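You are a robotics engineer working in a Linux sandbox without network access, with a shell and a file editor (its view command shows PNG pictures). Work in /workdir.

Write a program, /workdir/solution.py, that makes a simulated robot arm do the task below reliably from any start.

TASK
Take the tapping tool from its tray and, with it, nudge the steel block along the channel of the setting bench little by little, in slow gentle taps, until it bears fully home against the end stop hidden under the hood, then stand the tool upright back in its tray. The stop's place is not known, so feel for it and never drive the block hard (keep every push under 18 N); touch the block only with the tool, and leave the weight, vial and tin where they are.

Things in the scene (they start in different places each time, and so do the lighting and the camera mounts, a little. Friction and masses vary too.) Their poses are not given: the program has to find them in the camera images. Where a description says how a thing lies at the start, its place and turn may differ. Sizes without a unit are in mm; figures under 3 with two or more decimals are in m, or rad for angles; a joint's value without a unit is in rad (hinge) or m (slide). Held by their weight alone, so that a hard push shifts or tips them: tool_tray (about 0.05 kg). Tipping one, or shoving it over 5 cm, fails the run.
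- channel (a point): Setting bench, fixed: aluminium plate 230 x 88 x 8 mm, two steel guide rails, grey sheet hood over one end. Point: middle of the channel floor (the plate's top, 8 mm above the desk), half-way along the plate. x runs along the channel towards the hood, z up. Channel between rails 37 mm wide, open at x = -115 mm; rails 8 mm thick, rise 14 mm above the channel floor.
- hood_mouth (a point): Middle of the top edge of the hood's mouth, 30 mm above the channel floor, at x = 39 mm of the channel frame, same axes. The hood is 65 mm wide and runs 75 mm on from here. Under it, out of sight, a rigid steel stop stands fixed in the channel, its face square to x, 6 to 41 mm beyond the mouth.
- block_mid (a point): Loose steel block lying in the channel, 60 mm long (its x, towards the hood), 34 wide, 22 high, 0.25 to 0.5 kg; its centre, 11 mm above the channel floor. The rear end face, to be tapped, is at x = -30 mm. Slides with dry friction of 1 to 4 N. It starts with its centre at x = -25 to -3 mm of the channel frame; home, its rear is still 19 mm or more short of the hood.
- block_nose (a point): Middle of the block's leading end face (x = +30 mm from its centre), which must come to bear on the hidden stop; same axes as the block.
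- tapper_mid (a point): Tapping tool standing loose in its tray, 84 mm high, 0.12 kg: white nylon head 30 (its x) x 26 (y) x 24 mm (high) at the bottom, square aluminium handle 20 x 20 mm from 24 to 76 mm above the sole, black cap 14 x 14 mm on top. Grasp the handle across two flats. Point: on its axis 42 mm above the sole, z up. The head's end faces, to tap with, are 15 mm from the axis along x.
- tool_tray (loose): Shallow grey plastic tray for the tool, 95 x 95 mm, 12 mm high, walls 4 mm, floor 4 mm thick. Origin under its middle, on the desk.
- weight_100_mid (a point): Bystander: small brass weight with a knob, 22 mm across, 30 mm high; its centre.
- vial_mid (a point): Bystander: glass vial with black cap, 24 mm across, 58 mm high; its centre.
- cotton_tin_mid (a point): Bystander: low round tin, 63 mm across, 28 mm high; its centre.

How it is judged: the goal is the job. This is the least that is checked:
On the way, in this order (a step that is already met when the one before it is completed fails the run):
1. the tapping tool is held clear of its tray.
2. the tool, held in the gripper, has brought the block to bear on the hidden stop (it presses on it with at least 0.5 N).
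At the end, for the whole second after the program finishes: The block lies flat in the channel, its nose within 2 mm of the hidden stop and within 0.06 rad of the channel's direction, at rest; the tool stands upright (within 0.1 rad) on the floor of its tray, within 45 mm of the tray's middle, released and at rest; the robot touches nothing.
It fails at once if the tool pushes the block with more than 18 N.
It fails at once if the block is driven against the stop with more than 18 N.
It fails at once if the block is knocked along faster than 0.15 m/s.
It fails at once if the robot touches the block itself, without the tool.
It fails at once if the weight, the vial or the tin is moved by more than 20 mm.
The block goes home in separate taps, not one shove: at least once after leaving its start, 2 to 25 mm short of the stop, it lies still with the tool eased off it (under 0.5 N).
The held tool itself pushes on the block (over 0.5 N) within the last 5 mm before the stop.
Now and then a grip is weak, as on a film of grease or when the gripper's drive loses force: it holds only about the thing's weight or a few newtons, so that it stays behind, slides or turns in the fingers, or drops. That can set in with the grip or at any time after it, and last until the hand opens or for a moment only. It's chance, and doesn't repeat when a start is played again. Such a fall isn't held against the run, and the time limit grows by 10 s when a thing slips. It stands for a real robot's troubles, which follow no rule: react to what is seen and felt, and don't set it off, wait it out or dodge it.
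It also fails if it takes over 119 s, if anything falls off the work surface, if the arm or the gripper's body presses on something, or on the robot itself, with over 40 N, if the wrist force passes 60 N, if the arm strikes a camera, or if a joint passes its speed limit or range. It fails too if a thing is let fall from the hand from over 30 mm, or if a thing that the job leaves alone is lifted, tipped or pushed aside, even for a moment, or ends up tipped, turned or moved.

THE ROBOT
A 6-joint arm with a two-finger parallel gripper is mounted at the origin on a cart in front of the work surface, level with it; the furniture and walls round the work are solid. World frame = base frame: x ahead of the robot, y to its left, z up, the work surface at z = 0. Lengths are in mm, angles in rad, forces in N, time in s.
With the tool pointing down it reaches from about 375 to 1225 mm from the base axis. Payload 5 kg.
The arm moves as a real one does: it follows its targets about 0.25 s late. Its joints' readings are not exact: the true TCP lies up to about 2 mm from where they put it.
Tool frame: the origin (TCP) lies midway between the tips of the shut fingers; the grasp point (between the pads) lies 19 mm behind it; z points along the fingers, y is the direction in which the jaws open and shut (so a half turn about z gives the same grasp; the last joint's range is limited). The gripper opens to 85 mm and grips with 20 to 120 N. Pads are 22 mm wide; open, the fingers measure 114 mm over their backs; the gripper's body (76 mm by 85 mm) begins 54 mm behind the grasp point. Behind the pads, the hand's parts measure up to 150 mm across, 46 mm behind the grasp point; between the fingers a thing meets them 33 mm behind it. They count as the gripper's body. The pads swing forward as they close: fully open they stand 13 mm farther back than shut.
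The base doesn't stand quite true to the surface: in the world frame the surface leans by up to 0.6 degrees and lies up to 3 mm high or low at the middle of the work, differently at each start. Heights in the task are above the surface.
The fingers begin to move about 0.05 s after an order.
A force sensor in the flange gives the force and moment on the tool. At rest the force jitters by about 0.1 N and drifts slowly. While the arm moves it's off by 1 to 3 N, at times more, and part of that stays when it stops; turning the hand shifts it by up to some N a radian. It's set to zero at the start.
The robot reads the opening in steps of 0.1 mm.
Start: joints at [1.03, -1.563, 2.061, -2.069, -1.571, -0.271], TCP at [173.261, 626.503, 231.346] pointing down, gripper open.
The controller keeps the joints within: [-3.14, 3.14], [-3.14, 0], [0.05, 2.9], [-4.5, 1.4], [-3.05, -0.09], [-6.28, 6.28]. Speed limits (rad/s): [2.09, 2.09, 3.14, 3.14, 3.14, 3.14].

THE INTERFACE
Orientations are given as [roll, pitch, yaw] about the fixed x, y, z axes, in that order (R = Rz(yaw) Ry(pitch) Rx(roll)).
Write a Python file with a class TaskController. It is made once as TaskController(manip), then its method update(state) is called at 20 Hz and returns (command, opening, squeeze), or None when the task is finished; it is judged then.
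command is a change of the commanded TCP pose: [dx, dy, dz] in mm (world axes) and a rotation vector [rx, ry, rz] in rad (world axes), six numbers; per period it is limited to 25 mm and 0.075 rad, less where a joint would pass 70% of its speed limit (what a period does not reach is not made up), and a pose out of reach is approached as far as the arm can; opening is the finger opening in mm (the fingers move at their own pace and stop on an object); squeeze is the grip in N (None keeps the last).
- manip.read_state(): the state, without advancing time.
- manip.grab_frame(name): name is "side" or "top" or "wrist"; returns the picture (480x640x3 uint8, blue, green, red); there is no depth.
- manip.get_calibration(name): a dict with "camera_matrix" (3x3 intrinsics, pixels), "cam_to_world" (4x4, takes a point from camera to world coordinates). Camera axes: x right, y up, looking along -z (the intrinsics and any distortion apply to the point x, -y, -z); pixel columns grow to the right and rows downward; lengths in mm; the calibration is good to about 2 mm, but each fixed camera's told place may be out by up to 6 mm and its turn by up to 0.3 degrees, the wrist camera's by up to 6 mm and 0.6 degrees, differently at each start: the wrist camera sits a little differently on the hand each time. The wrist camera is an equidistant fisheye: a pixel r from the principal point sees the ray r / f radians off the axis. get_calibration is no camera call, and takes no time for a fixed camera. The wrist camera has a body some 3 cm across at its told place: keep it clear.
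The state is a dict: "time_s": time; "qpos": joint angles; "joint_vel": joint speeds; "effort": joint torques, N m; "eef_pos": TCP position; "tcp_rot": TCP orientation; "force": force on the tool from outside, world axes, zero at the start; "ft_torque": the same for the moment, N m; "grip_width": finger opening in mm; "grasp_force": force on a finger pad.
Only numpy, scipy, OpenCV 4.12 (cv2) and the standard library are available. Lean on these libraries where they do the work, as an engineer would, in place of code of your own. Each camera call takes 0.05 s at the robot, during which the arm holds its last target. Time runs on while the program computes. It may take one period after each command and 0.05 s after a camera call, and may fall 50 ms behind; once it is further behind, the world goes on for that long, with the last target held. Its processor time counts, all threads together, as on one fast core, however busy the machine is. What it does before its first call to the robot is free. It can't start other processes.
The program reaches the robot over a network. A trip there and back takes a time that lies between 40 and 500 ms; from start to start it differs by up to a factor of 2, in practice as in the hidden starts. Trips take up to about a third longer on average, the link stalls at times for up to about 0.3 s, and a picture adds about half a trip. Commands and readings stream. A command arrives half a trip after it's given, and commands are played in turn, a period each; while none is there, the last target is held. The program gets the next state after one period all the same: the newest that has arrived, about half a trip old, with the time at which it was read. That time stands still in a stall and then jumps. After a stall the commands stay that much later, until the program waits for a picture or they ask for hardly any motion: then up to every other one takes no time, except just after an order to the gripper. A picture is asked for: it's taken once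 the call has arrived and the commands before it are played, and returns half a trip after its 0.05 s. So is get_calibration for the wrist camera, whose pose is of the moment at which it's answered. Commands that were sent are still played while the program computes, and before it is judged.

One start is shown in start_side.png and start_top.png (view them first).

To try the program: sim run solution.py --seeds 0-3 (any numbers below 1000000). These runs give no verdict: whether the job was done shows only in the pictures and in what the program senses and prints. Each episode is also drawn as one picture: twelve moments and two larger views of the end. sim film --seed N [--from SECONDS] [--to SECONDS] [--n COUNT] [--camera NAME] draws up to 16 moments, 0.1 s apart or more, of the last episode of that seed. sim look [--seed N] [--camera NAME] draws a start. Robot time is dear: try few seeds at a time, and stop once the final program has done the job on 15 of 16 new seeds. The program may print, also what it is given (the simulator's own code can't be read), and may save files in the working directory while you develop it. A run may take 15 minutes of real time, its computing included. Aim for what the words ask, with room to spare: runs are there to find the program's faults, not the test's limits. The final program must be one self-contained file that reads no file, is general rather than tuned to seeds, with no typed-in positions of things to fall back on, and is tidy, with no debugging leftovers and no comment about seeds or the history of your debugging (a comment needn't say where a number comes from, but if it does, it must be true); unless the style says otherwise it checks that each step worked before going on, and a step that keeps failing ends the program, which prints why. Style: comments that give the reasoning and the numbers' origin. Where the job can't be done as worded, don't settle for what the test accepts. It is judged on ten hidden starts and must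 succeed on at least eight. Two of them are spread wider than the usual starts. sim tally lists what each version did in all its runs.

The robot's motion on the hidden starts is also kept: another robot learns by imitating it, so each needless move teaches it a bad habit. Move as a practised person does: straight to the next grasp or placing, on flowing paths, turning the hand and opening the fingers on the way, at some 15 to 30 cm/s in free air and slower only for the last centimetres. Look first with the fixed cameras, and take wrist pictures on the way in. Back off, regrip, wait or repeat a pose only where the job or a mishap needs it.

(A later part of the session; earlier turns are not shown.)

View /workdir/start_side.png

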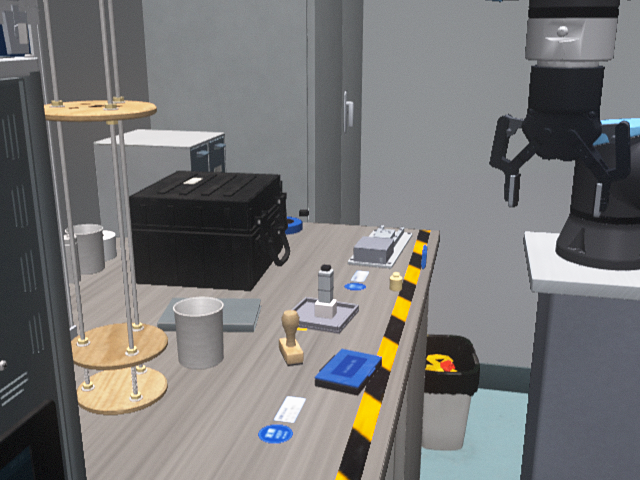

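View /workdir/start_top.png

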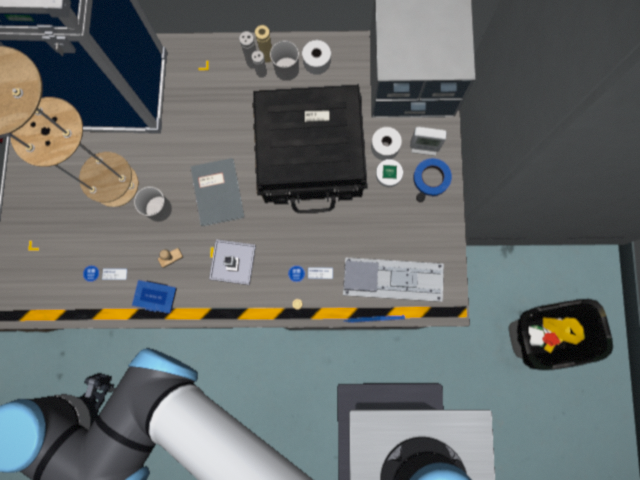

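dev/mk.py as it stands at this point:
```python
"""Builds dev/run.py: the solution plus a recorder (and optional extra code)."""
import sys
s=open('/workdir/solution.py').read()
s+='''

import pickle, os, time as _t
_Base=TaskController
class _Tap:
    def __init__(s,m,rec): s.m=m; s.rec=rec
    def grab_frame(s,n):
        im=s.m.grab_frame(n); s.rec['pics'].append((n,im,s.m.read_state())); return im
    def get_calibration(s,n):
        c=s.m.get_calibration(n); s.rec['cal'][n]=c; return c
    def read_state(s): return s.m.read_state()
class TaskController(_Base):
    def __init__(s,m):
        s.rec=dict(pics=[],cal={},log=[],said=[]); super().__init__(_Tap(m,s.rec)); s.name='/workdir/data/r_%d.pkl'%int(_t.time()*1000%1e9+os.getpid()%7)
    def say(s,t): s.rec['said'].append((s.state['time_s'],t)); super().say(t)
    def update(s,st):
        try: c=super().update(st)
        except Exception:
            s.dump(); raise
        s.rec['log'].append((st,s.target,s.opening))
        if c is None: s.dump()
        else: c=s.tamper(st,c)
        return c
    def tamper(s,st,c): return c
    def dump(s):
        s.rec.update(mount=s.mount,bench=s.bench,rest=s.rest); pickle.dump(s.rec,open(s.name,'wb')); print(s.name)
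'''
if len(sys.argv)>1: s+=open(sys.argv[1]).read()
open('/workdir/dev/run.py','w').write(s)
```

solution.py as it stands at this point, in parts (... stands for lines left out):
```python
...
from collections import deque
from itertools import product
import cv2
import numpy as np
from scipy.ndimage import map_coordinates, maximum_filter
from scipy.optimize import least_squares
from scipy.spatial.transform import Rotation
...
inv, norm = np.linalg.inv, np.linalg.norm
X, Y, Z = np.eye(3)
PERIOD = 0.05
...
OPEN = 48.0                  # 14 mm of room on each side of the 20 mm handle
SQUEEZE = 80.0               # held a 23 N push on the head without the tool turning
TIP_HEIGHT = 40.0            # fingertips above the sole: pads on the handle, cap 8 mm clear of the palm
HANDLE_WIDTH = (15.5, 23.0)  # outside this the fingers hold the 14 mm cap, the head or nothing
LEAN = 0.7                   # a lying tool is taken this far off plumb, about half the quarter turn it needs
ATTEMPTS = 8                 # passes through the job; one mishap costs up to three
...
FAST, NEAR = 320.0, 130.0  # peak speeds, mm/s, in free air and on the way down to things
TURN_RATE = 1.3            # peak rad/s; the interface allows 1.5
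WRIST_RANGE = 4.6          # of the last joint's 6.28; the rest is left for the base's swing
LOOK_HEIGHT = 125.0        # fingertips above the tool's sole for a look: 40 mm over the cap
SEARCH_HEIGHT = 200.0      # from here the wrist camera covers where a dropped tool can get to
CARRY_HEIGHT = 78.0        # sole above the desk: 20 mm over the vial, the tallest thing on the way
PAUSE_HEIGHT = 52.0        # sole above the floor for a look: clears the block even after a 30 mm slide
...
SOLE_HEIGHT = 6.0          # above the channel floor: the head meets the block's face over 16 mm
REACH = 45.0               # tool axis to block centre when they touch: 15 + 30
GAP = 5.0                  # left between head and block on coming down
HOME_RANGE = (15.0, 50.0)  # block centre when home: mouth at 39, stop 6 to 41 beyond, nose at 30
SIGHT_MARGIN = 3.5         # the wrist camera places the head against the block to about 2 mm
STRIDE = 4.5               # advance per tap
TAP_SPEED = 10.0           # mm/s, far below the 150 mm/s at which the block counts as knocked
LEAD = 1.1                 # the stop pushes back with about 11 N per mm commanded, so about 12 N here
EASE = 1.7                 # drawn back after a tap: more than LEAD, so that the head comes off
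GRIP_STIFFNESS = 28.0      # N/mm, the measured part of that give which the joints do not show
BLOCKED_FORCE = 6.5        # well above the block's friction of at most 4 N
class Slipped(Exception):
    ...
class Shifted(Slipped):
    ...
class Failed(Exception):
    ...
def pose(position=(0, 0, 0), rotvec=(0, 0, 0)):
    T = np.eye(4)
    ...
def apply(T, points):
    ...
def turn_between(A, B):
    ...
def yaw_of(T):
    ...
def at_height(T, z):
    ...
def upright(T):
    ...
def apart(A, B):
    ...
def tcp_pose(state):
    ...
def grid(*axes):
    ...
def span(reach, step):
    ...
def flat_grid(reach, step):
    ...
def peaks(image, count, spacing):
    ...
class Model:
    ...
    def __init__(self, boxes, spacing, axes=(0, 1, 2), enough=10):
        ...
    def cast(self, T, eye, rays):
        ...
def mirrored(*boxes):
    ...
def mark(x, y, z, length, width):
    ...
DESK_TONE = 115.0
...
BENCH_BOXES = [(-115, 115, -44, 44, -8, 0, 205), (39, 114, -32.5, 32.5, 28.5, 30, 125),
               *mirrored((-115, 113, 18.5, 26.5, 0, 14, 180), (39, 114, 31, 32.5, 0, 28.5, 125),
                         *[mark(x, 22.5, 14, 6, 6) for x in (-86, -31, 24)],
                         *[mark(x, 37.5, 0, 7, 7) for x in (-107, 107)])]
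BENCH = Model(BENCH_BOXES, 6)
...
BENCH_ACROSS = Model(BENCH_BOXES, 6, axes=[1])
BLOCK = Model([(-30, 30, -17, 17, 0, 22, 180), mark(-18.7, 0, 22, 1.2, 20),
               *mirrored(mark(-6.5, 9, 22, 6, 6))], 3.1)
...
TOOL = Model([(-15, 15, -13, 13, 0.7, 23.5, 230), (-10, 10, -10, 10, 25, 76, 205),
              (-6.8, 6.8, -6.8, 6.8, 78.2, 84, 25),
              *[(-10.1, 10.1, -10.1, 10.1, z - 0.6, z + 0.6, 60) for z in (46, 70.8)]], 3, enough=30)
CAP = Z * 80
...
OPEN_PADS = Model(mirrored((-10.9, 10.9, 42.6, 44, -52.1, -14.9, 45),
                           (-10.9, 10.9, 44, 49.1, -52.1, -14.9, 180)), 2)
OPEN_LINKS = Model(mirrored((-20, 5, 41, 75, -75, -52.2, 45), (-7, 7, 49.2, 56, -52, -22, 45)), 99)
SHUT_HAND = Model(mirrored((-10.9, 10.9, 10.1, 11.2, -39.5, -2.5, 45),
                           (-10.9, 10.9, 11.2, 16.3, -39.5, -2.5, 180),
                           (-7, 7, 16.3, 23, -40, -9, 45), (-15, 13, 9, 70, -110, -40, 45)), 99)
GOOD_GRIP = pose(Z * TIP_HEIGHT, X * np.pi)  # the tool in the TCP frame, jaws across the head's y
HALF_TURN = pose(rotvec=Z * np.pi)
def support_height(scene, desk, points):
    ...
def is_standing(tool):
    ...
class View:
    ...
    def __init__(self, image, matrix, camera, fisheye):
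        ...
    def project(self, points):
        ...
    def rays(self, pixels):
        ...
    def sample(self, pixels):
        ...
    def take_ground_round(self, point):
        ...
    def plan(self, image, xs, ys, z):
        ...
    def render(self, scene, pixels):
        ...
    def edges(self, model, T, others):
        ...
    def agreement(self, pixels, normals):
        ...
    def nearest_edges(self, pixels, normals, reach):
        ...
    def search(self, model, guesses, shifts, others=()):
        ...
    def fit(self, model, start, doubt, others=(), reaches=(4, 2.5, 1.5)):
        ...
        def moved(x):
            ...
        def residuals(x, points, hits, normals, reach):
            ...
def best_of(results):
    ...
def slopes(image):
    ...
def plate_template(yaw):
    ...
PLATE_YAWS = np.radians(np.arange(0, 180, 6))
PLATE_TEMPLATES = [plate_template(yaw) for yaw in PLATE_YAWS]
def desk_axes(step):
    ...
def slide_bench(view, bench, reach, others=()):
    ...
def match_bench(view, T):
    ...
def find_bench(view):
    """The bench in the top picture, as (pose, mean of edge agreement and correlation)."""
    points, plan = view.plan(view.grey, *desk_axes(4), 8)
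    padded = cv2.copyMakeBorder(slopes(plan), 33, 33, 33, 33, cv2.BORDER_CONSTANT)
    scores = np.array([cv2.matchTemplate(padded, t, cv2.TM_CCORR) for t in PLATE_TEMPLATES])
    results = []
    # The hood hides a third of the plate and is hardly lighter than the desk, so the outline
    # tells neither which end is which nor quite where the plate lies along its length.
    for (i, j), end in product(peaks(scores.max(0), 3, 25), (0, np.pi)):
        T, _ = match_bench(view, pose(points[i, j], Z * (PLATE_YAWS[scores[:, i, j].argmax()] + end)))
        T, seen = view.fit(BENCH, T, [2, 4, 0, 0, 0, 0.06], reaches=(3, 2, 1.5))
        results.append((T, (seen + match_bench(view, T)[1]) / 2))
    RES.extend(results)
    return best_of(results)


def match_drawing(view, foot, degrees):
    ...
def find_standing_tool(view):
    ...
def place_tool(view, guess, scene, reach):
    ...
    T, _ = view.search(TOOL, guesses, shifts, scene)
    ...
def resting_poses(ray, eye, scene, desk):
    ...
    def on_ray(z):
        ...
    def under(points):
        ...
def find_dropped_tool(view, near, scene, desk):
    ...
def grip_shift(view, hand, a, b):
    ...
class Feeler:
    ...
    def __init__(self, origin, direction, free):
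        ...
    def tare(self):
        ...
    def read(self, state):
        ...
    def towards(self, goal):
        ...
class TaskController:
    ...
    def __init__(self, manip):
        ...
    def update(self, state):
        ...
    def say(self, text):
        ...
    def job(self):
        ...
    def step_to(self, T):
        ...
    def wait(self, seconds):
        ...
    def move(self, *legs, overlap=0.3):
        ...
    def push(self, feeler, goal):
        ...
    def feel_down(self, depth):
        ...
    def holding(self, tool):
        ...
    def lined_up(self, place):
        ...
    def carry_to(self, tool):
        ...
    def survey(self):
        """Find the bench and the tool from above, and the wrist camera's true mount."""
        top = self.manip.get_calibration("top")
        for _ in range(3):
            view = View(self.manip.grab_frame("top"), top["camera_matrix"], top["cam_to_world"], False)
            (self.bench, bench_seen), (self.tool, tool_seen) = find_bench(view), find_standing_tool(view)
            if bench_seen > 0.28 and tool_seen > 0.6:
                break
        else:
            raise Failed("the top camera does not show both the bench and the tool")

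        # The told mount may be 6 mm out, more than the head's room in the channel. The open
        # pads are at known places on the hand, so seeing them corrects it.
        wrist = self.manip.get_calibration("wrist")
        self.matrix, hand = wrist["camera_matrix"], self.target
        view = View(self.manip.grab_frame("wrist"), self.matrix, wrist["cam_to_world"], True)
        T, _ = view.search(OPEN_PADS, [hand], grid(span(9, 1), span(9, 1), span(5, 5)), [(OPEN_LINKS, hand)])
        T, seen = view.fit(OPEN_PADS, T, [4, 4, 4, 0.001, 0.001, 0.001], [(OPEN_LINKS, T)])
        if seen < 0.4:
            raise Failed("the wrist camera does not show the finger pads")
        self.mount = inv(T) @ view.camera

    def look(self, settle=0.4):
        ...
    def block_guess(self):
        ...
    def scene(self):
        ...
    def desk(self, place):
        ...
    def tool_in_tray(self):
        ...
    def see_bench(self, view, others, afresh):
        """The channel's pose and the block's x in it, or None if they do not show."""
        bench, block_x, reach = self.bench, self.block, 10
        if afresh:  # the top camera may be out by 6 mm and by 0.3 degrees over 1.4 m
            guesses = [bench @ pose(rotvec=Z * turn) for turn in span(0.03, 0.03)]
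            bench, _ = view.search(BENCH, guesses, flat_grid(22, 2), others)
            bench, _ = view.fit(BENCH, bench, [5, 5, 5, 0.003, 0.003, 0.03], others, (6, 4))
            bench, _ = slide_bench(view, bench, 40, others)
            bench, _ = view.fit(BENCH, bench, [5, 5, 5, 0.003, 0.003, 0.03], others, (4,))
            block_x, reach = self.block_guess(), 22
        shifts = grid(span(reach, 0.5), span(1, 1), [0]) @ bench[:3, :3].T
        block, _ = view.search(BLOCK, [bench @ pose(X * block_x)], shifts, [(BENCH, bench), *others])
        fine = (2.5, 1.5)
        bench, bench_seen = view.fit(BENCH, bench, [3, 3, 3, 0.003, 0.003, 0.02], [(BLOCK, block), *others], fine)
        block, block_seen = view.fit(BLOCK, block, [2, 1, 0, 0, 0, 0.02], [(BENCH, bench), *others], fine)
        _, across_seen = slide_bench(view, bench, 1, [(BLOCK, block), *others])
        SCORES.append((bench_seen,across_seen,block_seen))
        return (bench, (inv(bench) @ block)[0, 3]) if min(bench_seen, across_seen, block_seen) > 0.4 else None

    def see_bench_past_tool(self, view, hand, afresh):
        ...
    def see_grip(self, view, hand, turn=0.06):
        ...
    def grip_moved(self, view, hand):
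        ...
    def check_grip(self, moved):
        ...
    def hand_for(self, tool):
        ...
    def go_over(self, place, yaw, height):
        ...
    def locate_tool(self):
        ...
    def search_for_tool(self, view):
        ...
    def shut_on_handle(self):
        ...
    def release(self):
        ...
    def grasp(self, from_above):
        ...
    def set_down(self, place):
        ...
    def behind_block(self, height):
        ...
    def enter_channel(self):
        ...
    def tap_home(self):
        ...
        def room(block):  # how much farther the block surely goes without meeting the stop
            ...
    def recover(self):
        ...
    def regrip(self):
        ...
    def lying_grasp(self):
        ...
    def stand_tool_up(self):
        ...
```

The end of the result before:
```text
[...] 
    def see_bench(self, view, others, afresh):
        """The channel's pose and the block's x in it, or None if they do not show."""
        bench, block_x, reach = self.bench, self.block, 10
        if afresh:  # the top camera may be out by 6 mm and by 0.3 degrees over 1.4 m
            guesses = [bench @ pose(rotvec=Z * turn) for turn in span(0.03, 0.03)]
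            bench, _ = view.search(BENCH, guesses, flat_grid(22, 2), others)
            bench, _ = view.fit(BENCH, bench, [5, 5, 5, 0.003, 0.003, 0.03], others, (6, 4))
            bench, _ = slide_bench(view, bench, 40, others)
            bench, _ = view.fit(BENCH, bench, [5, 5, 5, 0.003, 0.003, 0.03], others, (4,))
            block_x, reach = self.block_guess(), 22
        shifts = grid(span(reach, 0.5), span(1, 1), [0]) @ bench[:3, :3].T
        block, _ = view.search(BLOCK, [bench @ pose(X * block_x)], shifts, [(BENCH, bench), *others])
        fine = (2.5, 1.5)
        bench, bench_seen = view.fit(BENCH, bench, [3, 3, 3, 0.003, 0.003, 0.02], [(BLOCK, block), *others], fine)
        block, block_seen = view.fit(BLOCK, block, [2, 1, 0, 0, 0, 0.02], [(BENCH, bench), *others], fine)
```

```bash
cd /workdir && cp solution.py dev/solution_with_hooks.py && python3 - <<'E'
s=open('solution.py').read()
s=s.replace("    RES.extend(results)\n","").replace("        SCORES.append((bench_seen,across_seen,block_seen))\n","")
s=s.replace("\nSCORES=[]\nRES=[]\n","").replace("\nSCORES=[]\nRES=[]","")
s=s.replace("            if bench_seen > 0.28 and tool_seen > 0.6:\n","            if bench_seen > 0.5 and tool_seen > 0.6:  # the bench scores 0.64 to 0.8 where it really is\n")
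open('solution.py','w').write(s.rstrip()+"\n")
E
tail -5 solution.py; awk 'length>118{print FILENAME": "FNR": "length}' solution.py; python3 -m pyflakes solution.py 2>&1 | head; grep -n "RES\|SCORES" solution.py; sim run solution.py --seeds 82,92 2>&1 | tail -30
```

```text
            yield from self.feel_down(14)
            self.tool = at_height(upright(there @ grip), self.rest[2, 3])
        except Slipped:
            self.tool = at_height(upright(tcp_pose(self.state)), self.desk(self.target))
        yield from self.release()
seed 82: ran (41.01 s, 1.22 s of it while the program computed)
  peaks (forces smoothed over 0.04 s; joint_speed as a share of its limit): {'wrist_N': 9.03, 'joint_speed': 0.49}
  printed:
     33.8 s  the block bears on the stop, 20 mm inside the hood
     39.4 s  done: the block is home and the tool stands in its tray
seed 92: ran (55.92 s, 1.23 s of it while the program computed)
  peaks (forces smoothed over 0.04 s; joint_speed as a share of its limit): {'wrist_N': 9.43, 'joint_speed': 0.5}
  printed:
     48.9 s  the block bears on the stop, 36 mm inside the hood
     54.4 s  done: the block is home and the tool stands in its tray
seed 82 drawn, picture: /workdir/pics/film_37_82.png
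seed 92 drawn, picture: /workdir/pics/film_37_92.png
2 run
```

View /workdir/pics/film_37_82.png

```bash
cd /workdir && cat dev/extra.py
```

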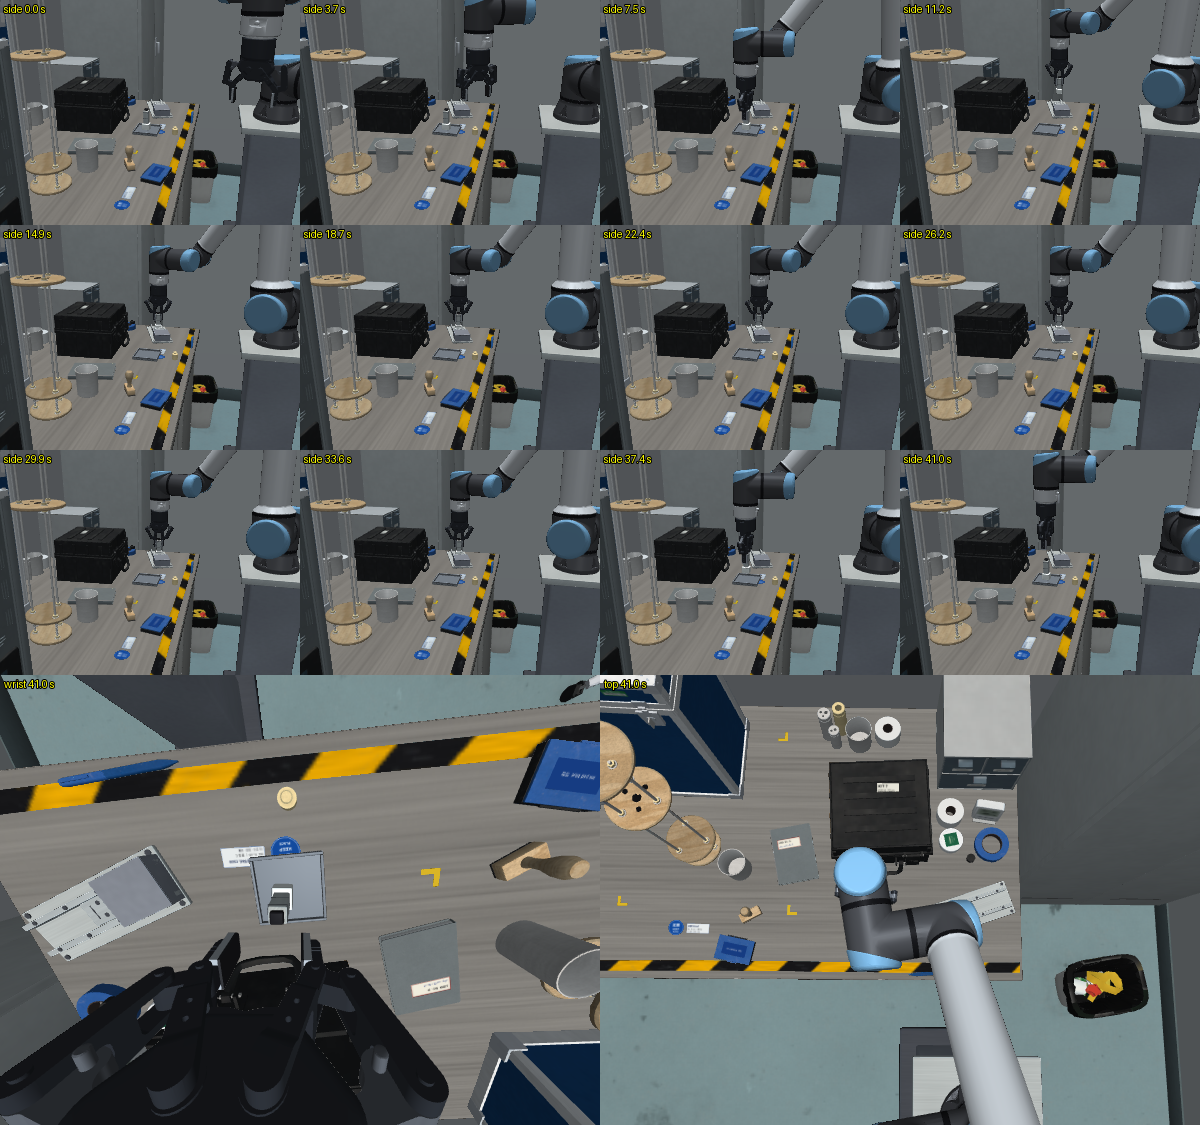

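```text

# ---- dev only: injected mishaps, chosen by /workdir/dev/mode.txt
_MODE=open('/workdir/dev/mode.txt').read().split()
_Rec=TaskController
class TaskController(_Rec):
    t0=None; n=0; done=False; th=None
    def tamper(s,st,c):
        if s.done or not _MODE: return c
        kind,when,val=_MODE[0],_MODE[1],float(_MODE[2])
        if s.grip is not None and s.th is None: s.th=st['time_s']
        if s.t0 is None and s.th is not None:
            go={'t':st['time_s']-s.th>val,'block':s.block is not None and s.block>val,
                'lift':s.home and s.target[2,3]>s.bench[2,3]+val,'back':s.home and apart(s.target,s.rest)<val,
                'out':s.rest is not None and apart(s.target,s.rest)>val}[when]
            if go: s.t0=st['time_s']; print('TAMPER at',round(s.t0,1))
        if s.t0 is None: return c
        s.n+=1
        if kind=='drop':
            if s.n>8: s.done=True
            return c[0],40,c[2]
        if kind.startswith('blip'):
            if s.n>=int(kind[4:]): s.done=True
            return c[0],21,c[2]
        if kind=='weak':
            if c[1]>30: s.done=True; return c
            return c[0],c[1],20
        return c

_sg=_Base.see_grip
def _sg2(s,view,hand,turn=0.06):
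    g=_sg(s,view,hand,turn); print(f"   {s.state['time_s']:.1f} grip",g[:3,3].round(1),turn_between(GOOD_GRIP,g)[1].round(3),'px %.1f'%grip_shift(view,hand,g,s.grip),'block',None if s.block is None else round(s.block,1),'F',round(s.state['grasp_force'])); return g
_Base.see_grip=_sg2
_pt=place_tool
def place_tool(*a):
    T,q=_pt(*a); print('   place',T[:3,3].round(1),T[:3,2].round(2),round(yaw_of(T),2),round(q,2)); return T,q
_fit=View.fit; _LOW={}
def _fit2(s,model,*a,**k):
    T,q=_fit(s,model,*a,**k)
    if s.fisheye and model in (BENCH,BLOCK,OPEN_PADS): n={id(BENCH):'bench',id(BLOCK):'block',id(OPEN_PADS):'pads'}[id(model)]; _LOW.setdefault(n,[]).append(round(float(q),2))
    return T,q
View.fit=_fit2
_say=_Base.say
def _say2(s,t):
    _say(s,t)
    if t.startswith(('done','giving')): print('   low',{k:min(v[1:] or v) for k,v in _LOW.items()},'bench',s.bench[:3,3].round(),round(yaw_of(s.bench),2))
_Base.say=_say2
```

```bash
cd /workdir && python3 dev/mk.py dev/extra.py && echo "drop back 150" > dev/mode.txt && sim run dev/run.py --seeds 5 2>&1 | grep -v " grip \[" | tail -40; : > dev/mode.txt
```

```text
seed 5: ran (48.77 s, 2.88 s of it while the program computed)
  peaks (forces smoothed over 0.04 s; joint_speed as a share of its limit): {'wrist_N': 11.17, 'joint_speed': 0.57}
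  printed:
       place [473.6 427.4   3.3] [0. 0. 1.] 0.21 0.78
     32.1 s  the block bears on the stop, 11 mm inside the hood
    TAMPER at 33.2
     33.7 s  mishap: the fingers have lost the handle
     34.7 s  the tool has left the hand
       place [475.6 245.   32.1] [0. 0. 1.] 0.68 0.33
       place [461.6 263.   35.3] [0. 0. 1.] 0.66 0.93
       place [472.9 268.1  11.8] [0. 0. 1.] 0.68 0.5
       place [461.4 264.5  35.1] [0. 0. 1.] 0.66 0.85
       place [473.6 426.8   4.5] [0. 0. 1.] 0.24 0.83
     47.1 s  done: the block is home and the tool stands in its tray
       low {'pads': 0.85, 'bench': 0.55, 'block': 0.64} bench [469. 181.   6.] 1.45
    /workdir/data/r_217208344.pkl
seed 5 drawn, picture: /workdir/pics/film_38_5.png
1 run
```

```bash
cd /workdir && echo "drop out 120" > dev/mode.txt && sim run dev/run.py --seeds 7 2>&1 | grep -v " grip \[" | tail -40; : > dev/mode.txt
```

```text
seed 7: ran (48.36 s, 1.62 s of it while the program computed)
  peaks (forces smoothed over 0.04 s; joint_speed as a share of its limit): {'wrist_N': 11.49, 'joint_speed': 0.6}
  printed:
       place [438.4 289.    3.4] [0. 0. 1.] 0.14 0.82
    TAMPER at 8.9
      9.4 s  mishap: the fingers have lost the handle
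     10.4 s  the tool has left the hand
       place [ 4.363e+02  1.973e+02 -2.000e-01] [0. 0. 1.] 0.34 0.85
     40.5 s  the block bears on the stop, 16 mm inside the hood
       place [437.9 288.5   4. ] [0. 0. 1.] 0.15 0.78
     46.7 s  done: the block is home and the tool stands in its tray
       low {'pads': 0.82, 'bench': 0.77, 'block': 0.88} bench [455.  26.   5.] 1.39
    /workdir/data/r_217243876.pkl
seed 7 drawn, picture: /workdir/pics/film_39_7.png
1 run
```

```bash
cd /workdir && echo "drop out 300" > dev/mode.txt && sim run dev/run.py --seeds 3 2>&1 | grep -v " grip \[" | tail -40; : > dev/mode.txt
```

```text
seed 3: ran (69.08 s, 2.61 s of it while the program computed)
  peaks (forces smoothed over 0.04 s; joint_speed as a share of its limit): {'wrist_N': 19.62, 'joint_speed': 0.54}
  printed:
       place [459.  401.9  -5.3] [0. 0. 1.] 0.11 0.7
      7.2 s  mishap: the grip has gone weak
    TAMPER at 11.0
     11.4 s  mishap: the fingers have lost the handle
     12.3 s  the tool has left the hand
       place [480.4 144.   -1.2] [0. 0. 1.] 1.83 0.02
       place [485.1 162.2  12.2] [-0.14  0.99 -0.08] -1.61 0.87
       place [357.2 350.9  17.2] [ 0.99 -0.12 -0.06] 3.02 0.0
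       place [486.  167.1   2.4] [-0.15  0.99 -0.03] -1.91 0.77
     21.7 s  the tool has fallen over
       place [483.8 164.   15. ] [-0.11  0.99 -0.14] -2.18 0.95
       place [4.582e+02 4.001e+02 1.000e-01] [0. 0. 1.] 1.69 0.83
     61.3 s  the block bears on the stop, 9 mm inside the hood
       place [457.9 399.4  -1.3] [0. 0. 1.] 1.71 0.72
     67.5 s  done: the block is home and the tool stands in its tray
       low {'pads': 0.84, 'bench': 0.32, 'block': 0.84} bench [513.  14.   1.] 1.63
    /workdir/data/r_217280021.pkl
seed 3 drawn, picture: /workdir/pics/film_40_3.png
1 run
```

```bash
cd /workdir && python3 - <<'E'
import pickle,numpy as np
r=pickle.load(open('data/r_217280021.pkl','rb'))
last=-9
for st,T,o in r['log']:
    f=np.array(st['force'])
    if np.linalg.norm(f)>8: print(round(st['time_s'],2),f.round(1),np.round(st['eef_pos']),o,st['grip_width'])
E
```

```text
34.99 [-4.9 -3.3  9.5] [456. 405.  49.] 0.0 18.396
35.04 [-5.8 -3.5 11.4] [456. 405.  49.] 0.0 18.396
35.09 [-6.6 -3.9 13.8] [456. 405.  49.] 48.0 18.396
35.12 [-6.  -4.1 14.4] [456. 405.  49.] 48.0 18.396
35.17 [-6.6 -4.1 15.3] [456. 405.  49.] 48.0 18.396
35.25 [-7.4 -4.1 16.9] [456. 405.  49.] 48.0 18.396
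35.29 [-7.5 -4.2 17.7] [456. 405.  49.] 48.0 18.396
35.33 [-7.5 -4.5 17.5] [456. 405.  49.] 48.0 18.396
35.38 [-6.1 -4.2 14.3] [456. 405.  49.] 48.0 18.396
60.41 [-1.6 -7.9 -1.4] [514. -12.  49.] 0.0 19.126
60.46 [-1.6 -8.3 -1.4] [514. -12.  49.] 0.0 19.126
60.5 [-1.4 -8.8 -1.3] [514. -12.  49.] 0.0 19.126
60.55 [-1.9 -8.8 -1.3] [514. -12.  49.] 0.0 19.126
60.6 [-1.4 -8.9 -1.7] [514. -12.  49.] 0.0 19.126
60.65 [-1.4 -9.6 -1.2] [514. -12.  49.] 0.0 19.126
60.68 [-1.9 -9.4 -1.5] [514. -12.  49.] 0.0 19.126
60.73 [-1.6 -8.9 -1.8] [514. -12.  49.] 0.0 19.126
60.77 [-1.4 -8.4 -1.4] [514. -12.  49.] 0.0 19.126
```

```bash
cd /workdir && md5sum solution.py && sim run solution.py --seeds 200-203 2>&1 | tail -40
```

```text
6f8e3d2b6db1110e47b6f742768adee8  solution.py
seed 200: ran (51.24 s, 1.32 s of it while the program computed)
  peaks (forces smoothed over 0.04 s; joint_speed as a share of its limit): {'wrist_N': 10.83, 'joint_speed': 0.56}
  printed:
     44.3 s  the block bears on the stop, 26 mm inside the hood
     49.7 s  done: the block is home and the tool stands in its tray
seed 201: ran (47.73 s, 0.97 s of it while the program computed)
  peaks (forces smoothed over 0.04 s; joint_speed as a share of its limit): {'wrist_N': 11.5, 'joint_speed': 0.54}
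  printed:
     40.2 s  the block bears on the stop, 30 mm inside the hood
     46.2 s  done: the block is home and the tool stands in its tray
seed 202: ran (45.08 s, 1.21 s of it while the program computed)
  peaks (forces smoothed over 0.04 s; joint_speed as a share of its limit): {'wrist_N': 9.91, 'joint_speed': 0.55}
  printed:
     37.5 s  the block bears on the stop, 16 mm inside the hood
     43.5 s  done: the block is home and the tool stands in its tray
seed 203: ran (40.79 s, 1.35 s of it while the program computed)
  peaks (forces smoothed over 0.04 s; joint_speed as a share of its limit): {'wrist_N': 11.1, 'joint_speed': 0.48}
  printed:
     10.1 s  mishap: the tool has shifted in the fingers
     33.4 s  the block bears on the stop, 17 mm inside the hood
     39.2 s  done: the block is home and the tool stands in its tray
seed 200 drawn, picture: /workdir/pics/film_44_200.png
seed 201 drawn, picture: /workdir/pics/film_44_201.png
seed 202 drawn, picture: /workdir/pics/film_44_202.png
seed 203 drawn, picture: /workdir/pics/film_44_203.png
4 run
```

View /workdir/pics/film_44_203.png

```bash
cd /workdir && sim run solution.py --seeds 204-207 2>&1 | tail -40
```

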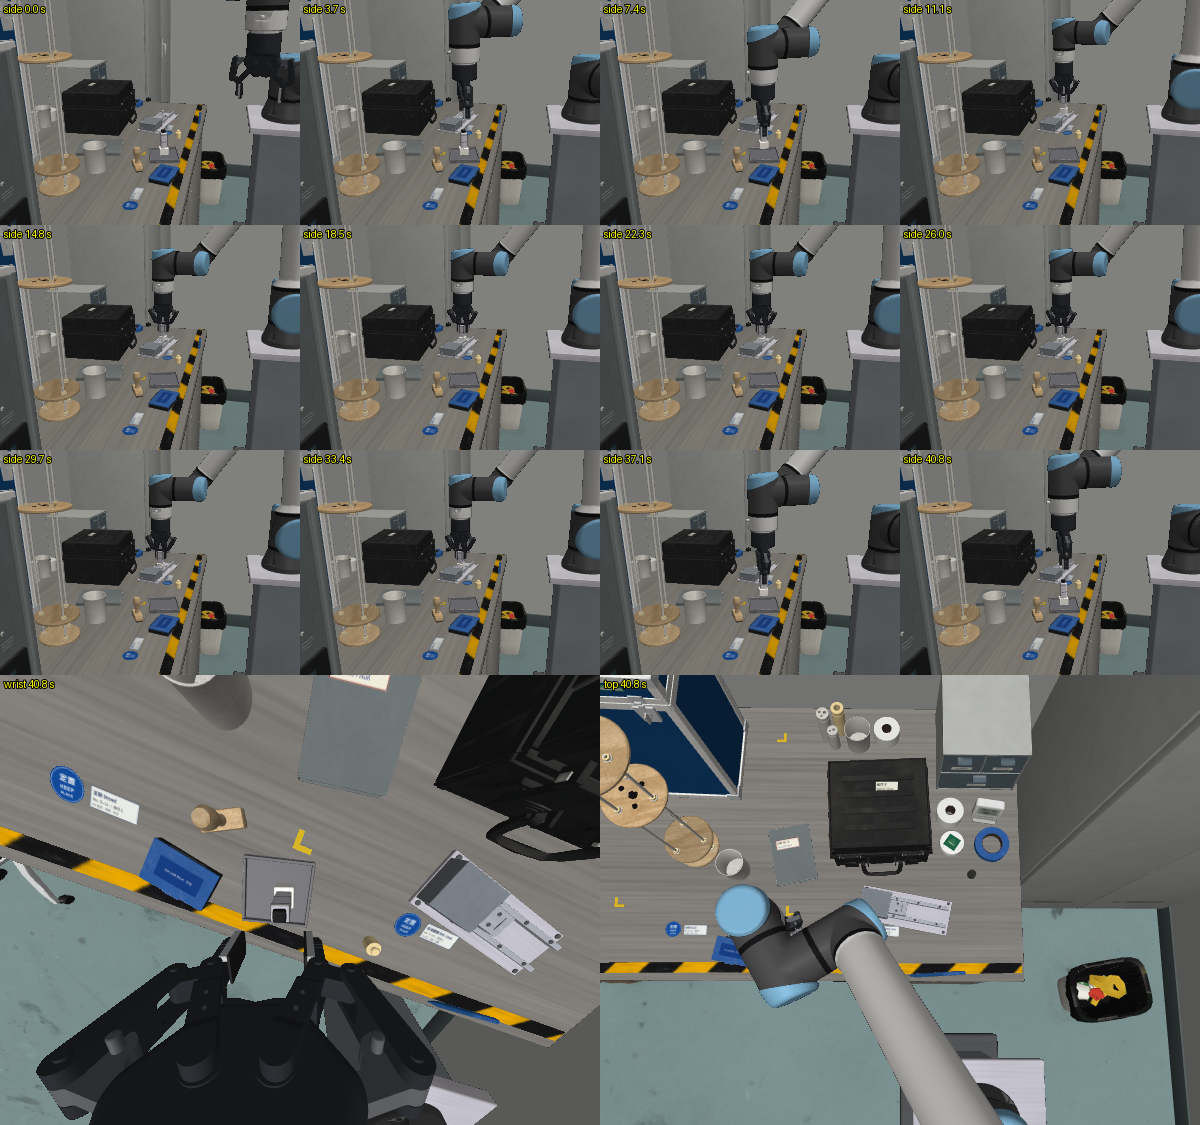

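```text
seed 204: ran (29.03 s, 0.99 s of it while the program computed)
  peaks (forces smoothed over 0.04 s; joint_speed as a share of its limit): {'wrist_N': 11.16, 'joint_speed': 0.29}
  printed:
     21.7 s  the block bears on the stop, 6 mm inside the hood
     27.5 s  done: the block is home and the tool stands in its tray
seed 205: ran (48.34 s, 1.25 s of it while the program computed)
  peaks (forces smoothed over 0.04 s; joint_speed as a share of its limit): {'wrist_N': 11.92, 'joint_speed': 0.44}
  printed:
     40.8 s  the block bears on the stop, 20 mm inside the hood
     46.7 s  done: the block is home and the tool stands in its tray
seed 206: ran (54.56 s, 1.02 s of it while the program computed)
  peaks (forces smoothed over 0.04 s; joint_speed as a share of its limit): {'wrist_N': 10.62, 'joint_speed': 0.51}
  printed:
     46.9 s  the block bears on the stop, 37 mm inside the hood
     53.0 s  done: the block is home and the tool stands in its tray
seed 207: ran (52.72 s, 1.01 s of it while the program computed)
  peaks (forces smoothed over 0.04 s; joint_speed as a share of its limit): {'wrist_N': 10.26, 'joint_speed': 0.44}
  printed:
     10.6 s  mishap: the grip has gone weak
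     45.7 s  the block bears on the stop, 34 mm inside the hood
     51.1 s  done: the block is home and the tool stands in its tray
seed 204 drawn, picture: /workdir/pics/film_48_204.png
seed 205 drawn, picture: /workdir/pics/film_48_205.png
seed 206 drawn, picture: /workdir/pics/film_48_206.png
seed 207 drawn, picture: /workdir/pics/film_48_207.png
4 run
```

```bash
cd /workdir && sim film --seed 204 --from 12 --to 23 --n 12 --camera wrist 2>&1 | tail -3
```

```bash
cd /workdir && sim run solution.py --seeds 208-211 2>&1 | tail -40
```

```text
picture: /workdir/pics/part_1_204.png
```

```text
seed 208: ran (61.16 s, 1.25 s of it while the program computed)
  peaks (forces smoothed over 0.04 s; joint_speed as a share of its limit): {'wrist_N': 10.9, 'joint_speed': 0.56}
  printed:
     53.2 s  the block bears on the stop, 39 mm inside the hood
     59.6 s  done: the block is home and the tool stands in its tray
seed 209: ran (51.71 s, 1.25 s of it while the program computed)
  peaks (forces smoothed over 0.04 s; joint_speed as a share of its limit): {'wrist_N': 12.74, 'joint_speed': 0.31}
  printed:
     44.6 s  the block bears on the stop, 30 mm inside the hood
     50.1 s  done: the block is home and the tool stands in its tray
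seed 210: ran (35.42 s, 1.04 s of it while the program computed)
  peaks (forces smoothed over 0.04 s; joint_speed as a share of its limit): {'wrist_N': 10.75, 'joint_speed': 0.5}
  printed:
     28.0 s  the block bears on the stop, 10 mm inside the hood
     33.9 s  done: the block is home and the tool stands in its tray
seed 211: ran (59.48 s, 1.07 s of it while the program computed)
  peaks (forces smoothed over 0.04 s; joint_speed as a share of its limit): {'wrist_N': 12.13, 'joint_speed': 0.58}
  printed:
     10.7 s  mishap: the tool has shifted in the fingers
     52.1 s  the block bears on the stop, 29 mm inside the hood
     57.9 s  done: the block is home and the tool stands in its tray
seed 208 drawn, picture: /workdir/pics/film_52_208.png
seed 209 drawn, picture: /workdir/pics/film_52_209.png
seed 210 drawn, picture: /workdir/pics/film_52_210.png
seed 211 drawn, picture: /workdir/pics/film_52_211.png
4 run
```

View /workdir/pics/part_1_204.png

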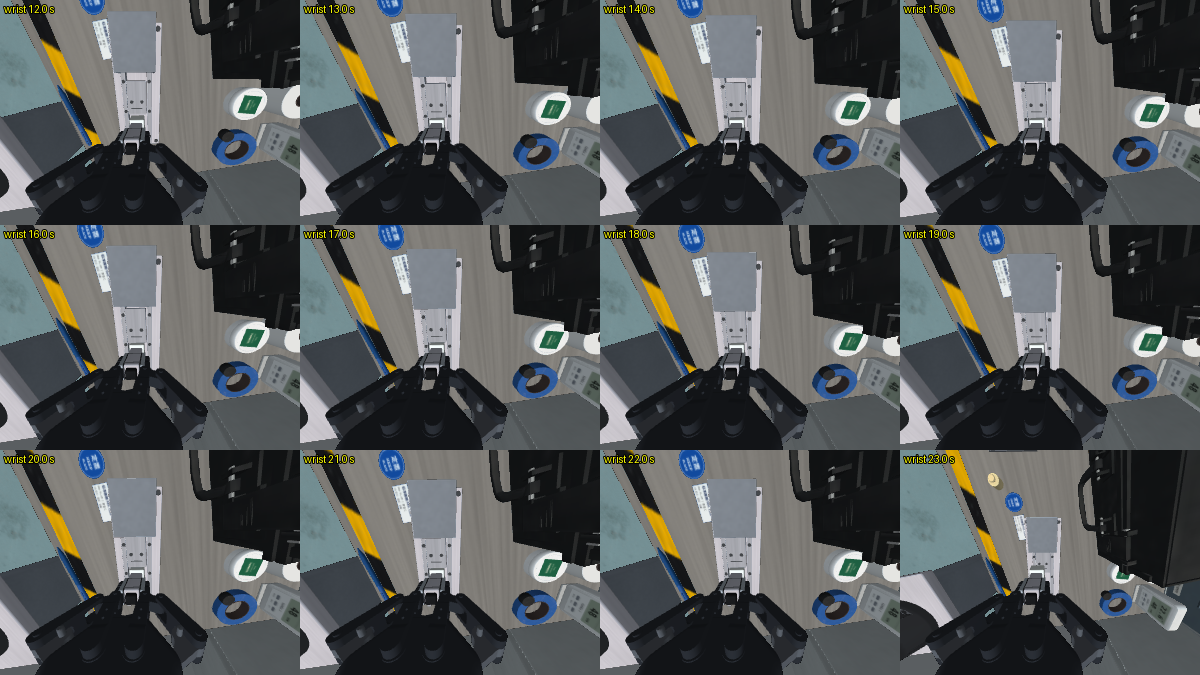

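```bash
cd /workdir && sim film --seed 211 --from 6.5 --to 10.5 --n 4 --camera wrist 2>&1 | tail -1; sim film --seed 203 --from 6.3 --to 10 --n 4 --camera wrist | tail -1; python3 -c "
import cv2,glob
for f in sorted(glob.glob('pics/part_*')): print(f,cv2.imread(f).shape)"
```

```text
picture: /workdir/pics/part_2_211.png
picture: /workdir/pics/part_3_203.png
pics/part_0_3.png (900, 1200, 3)
pics/part_1_204.png (675, 1200, 3)
pics/part_2_211.png (900, 1200, 3)
pics/part_3_203.png (900, 1200, 3)
```

View /workdir/pics/part_2_211.png

View /workdir/pics/part_3_203.png

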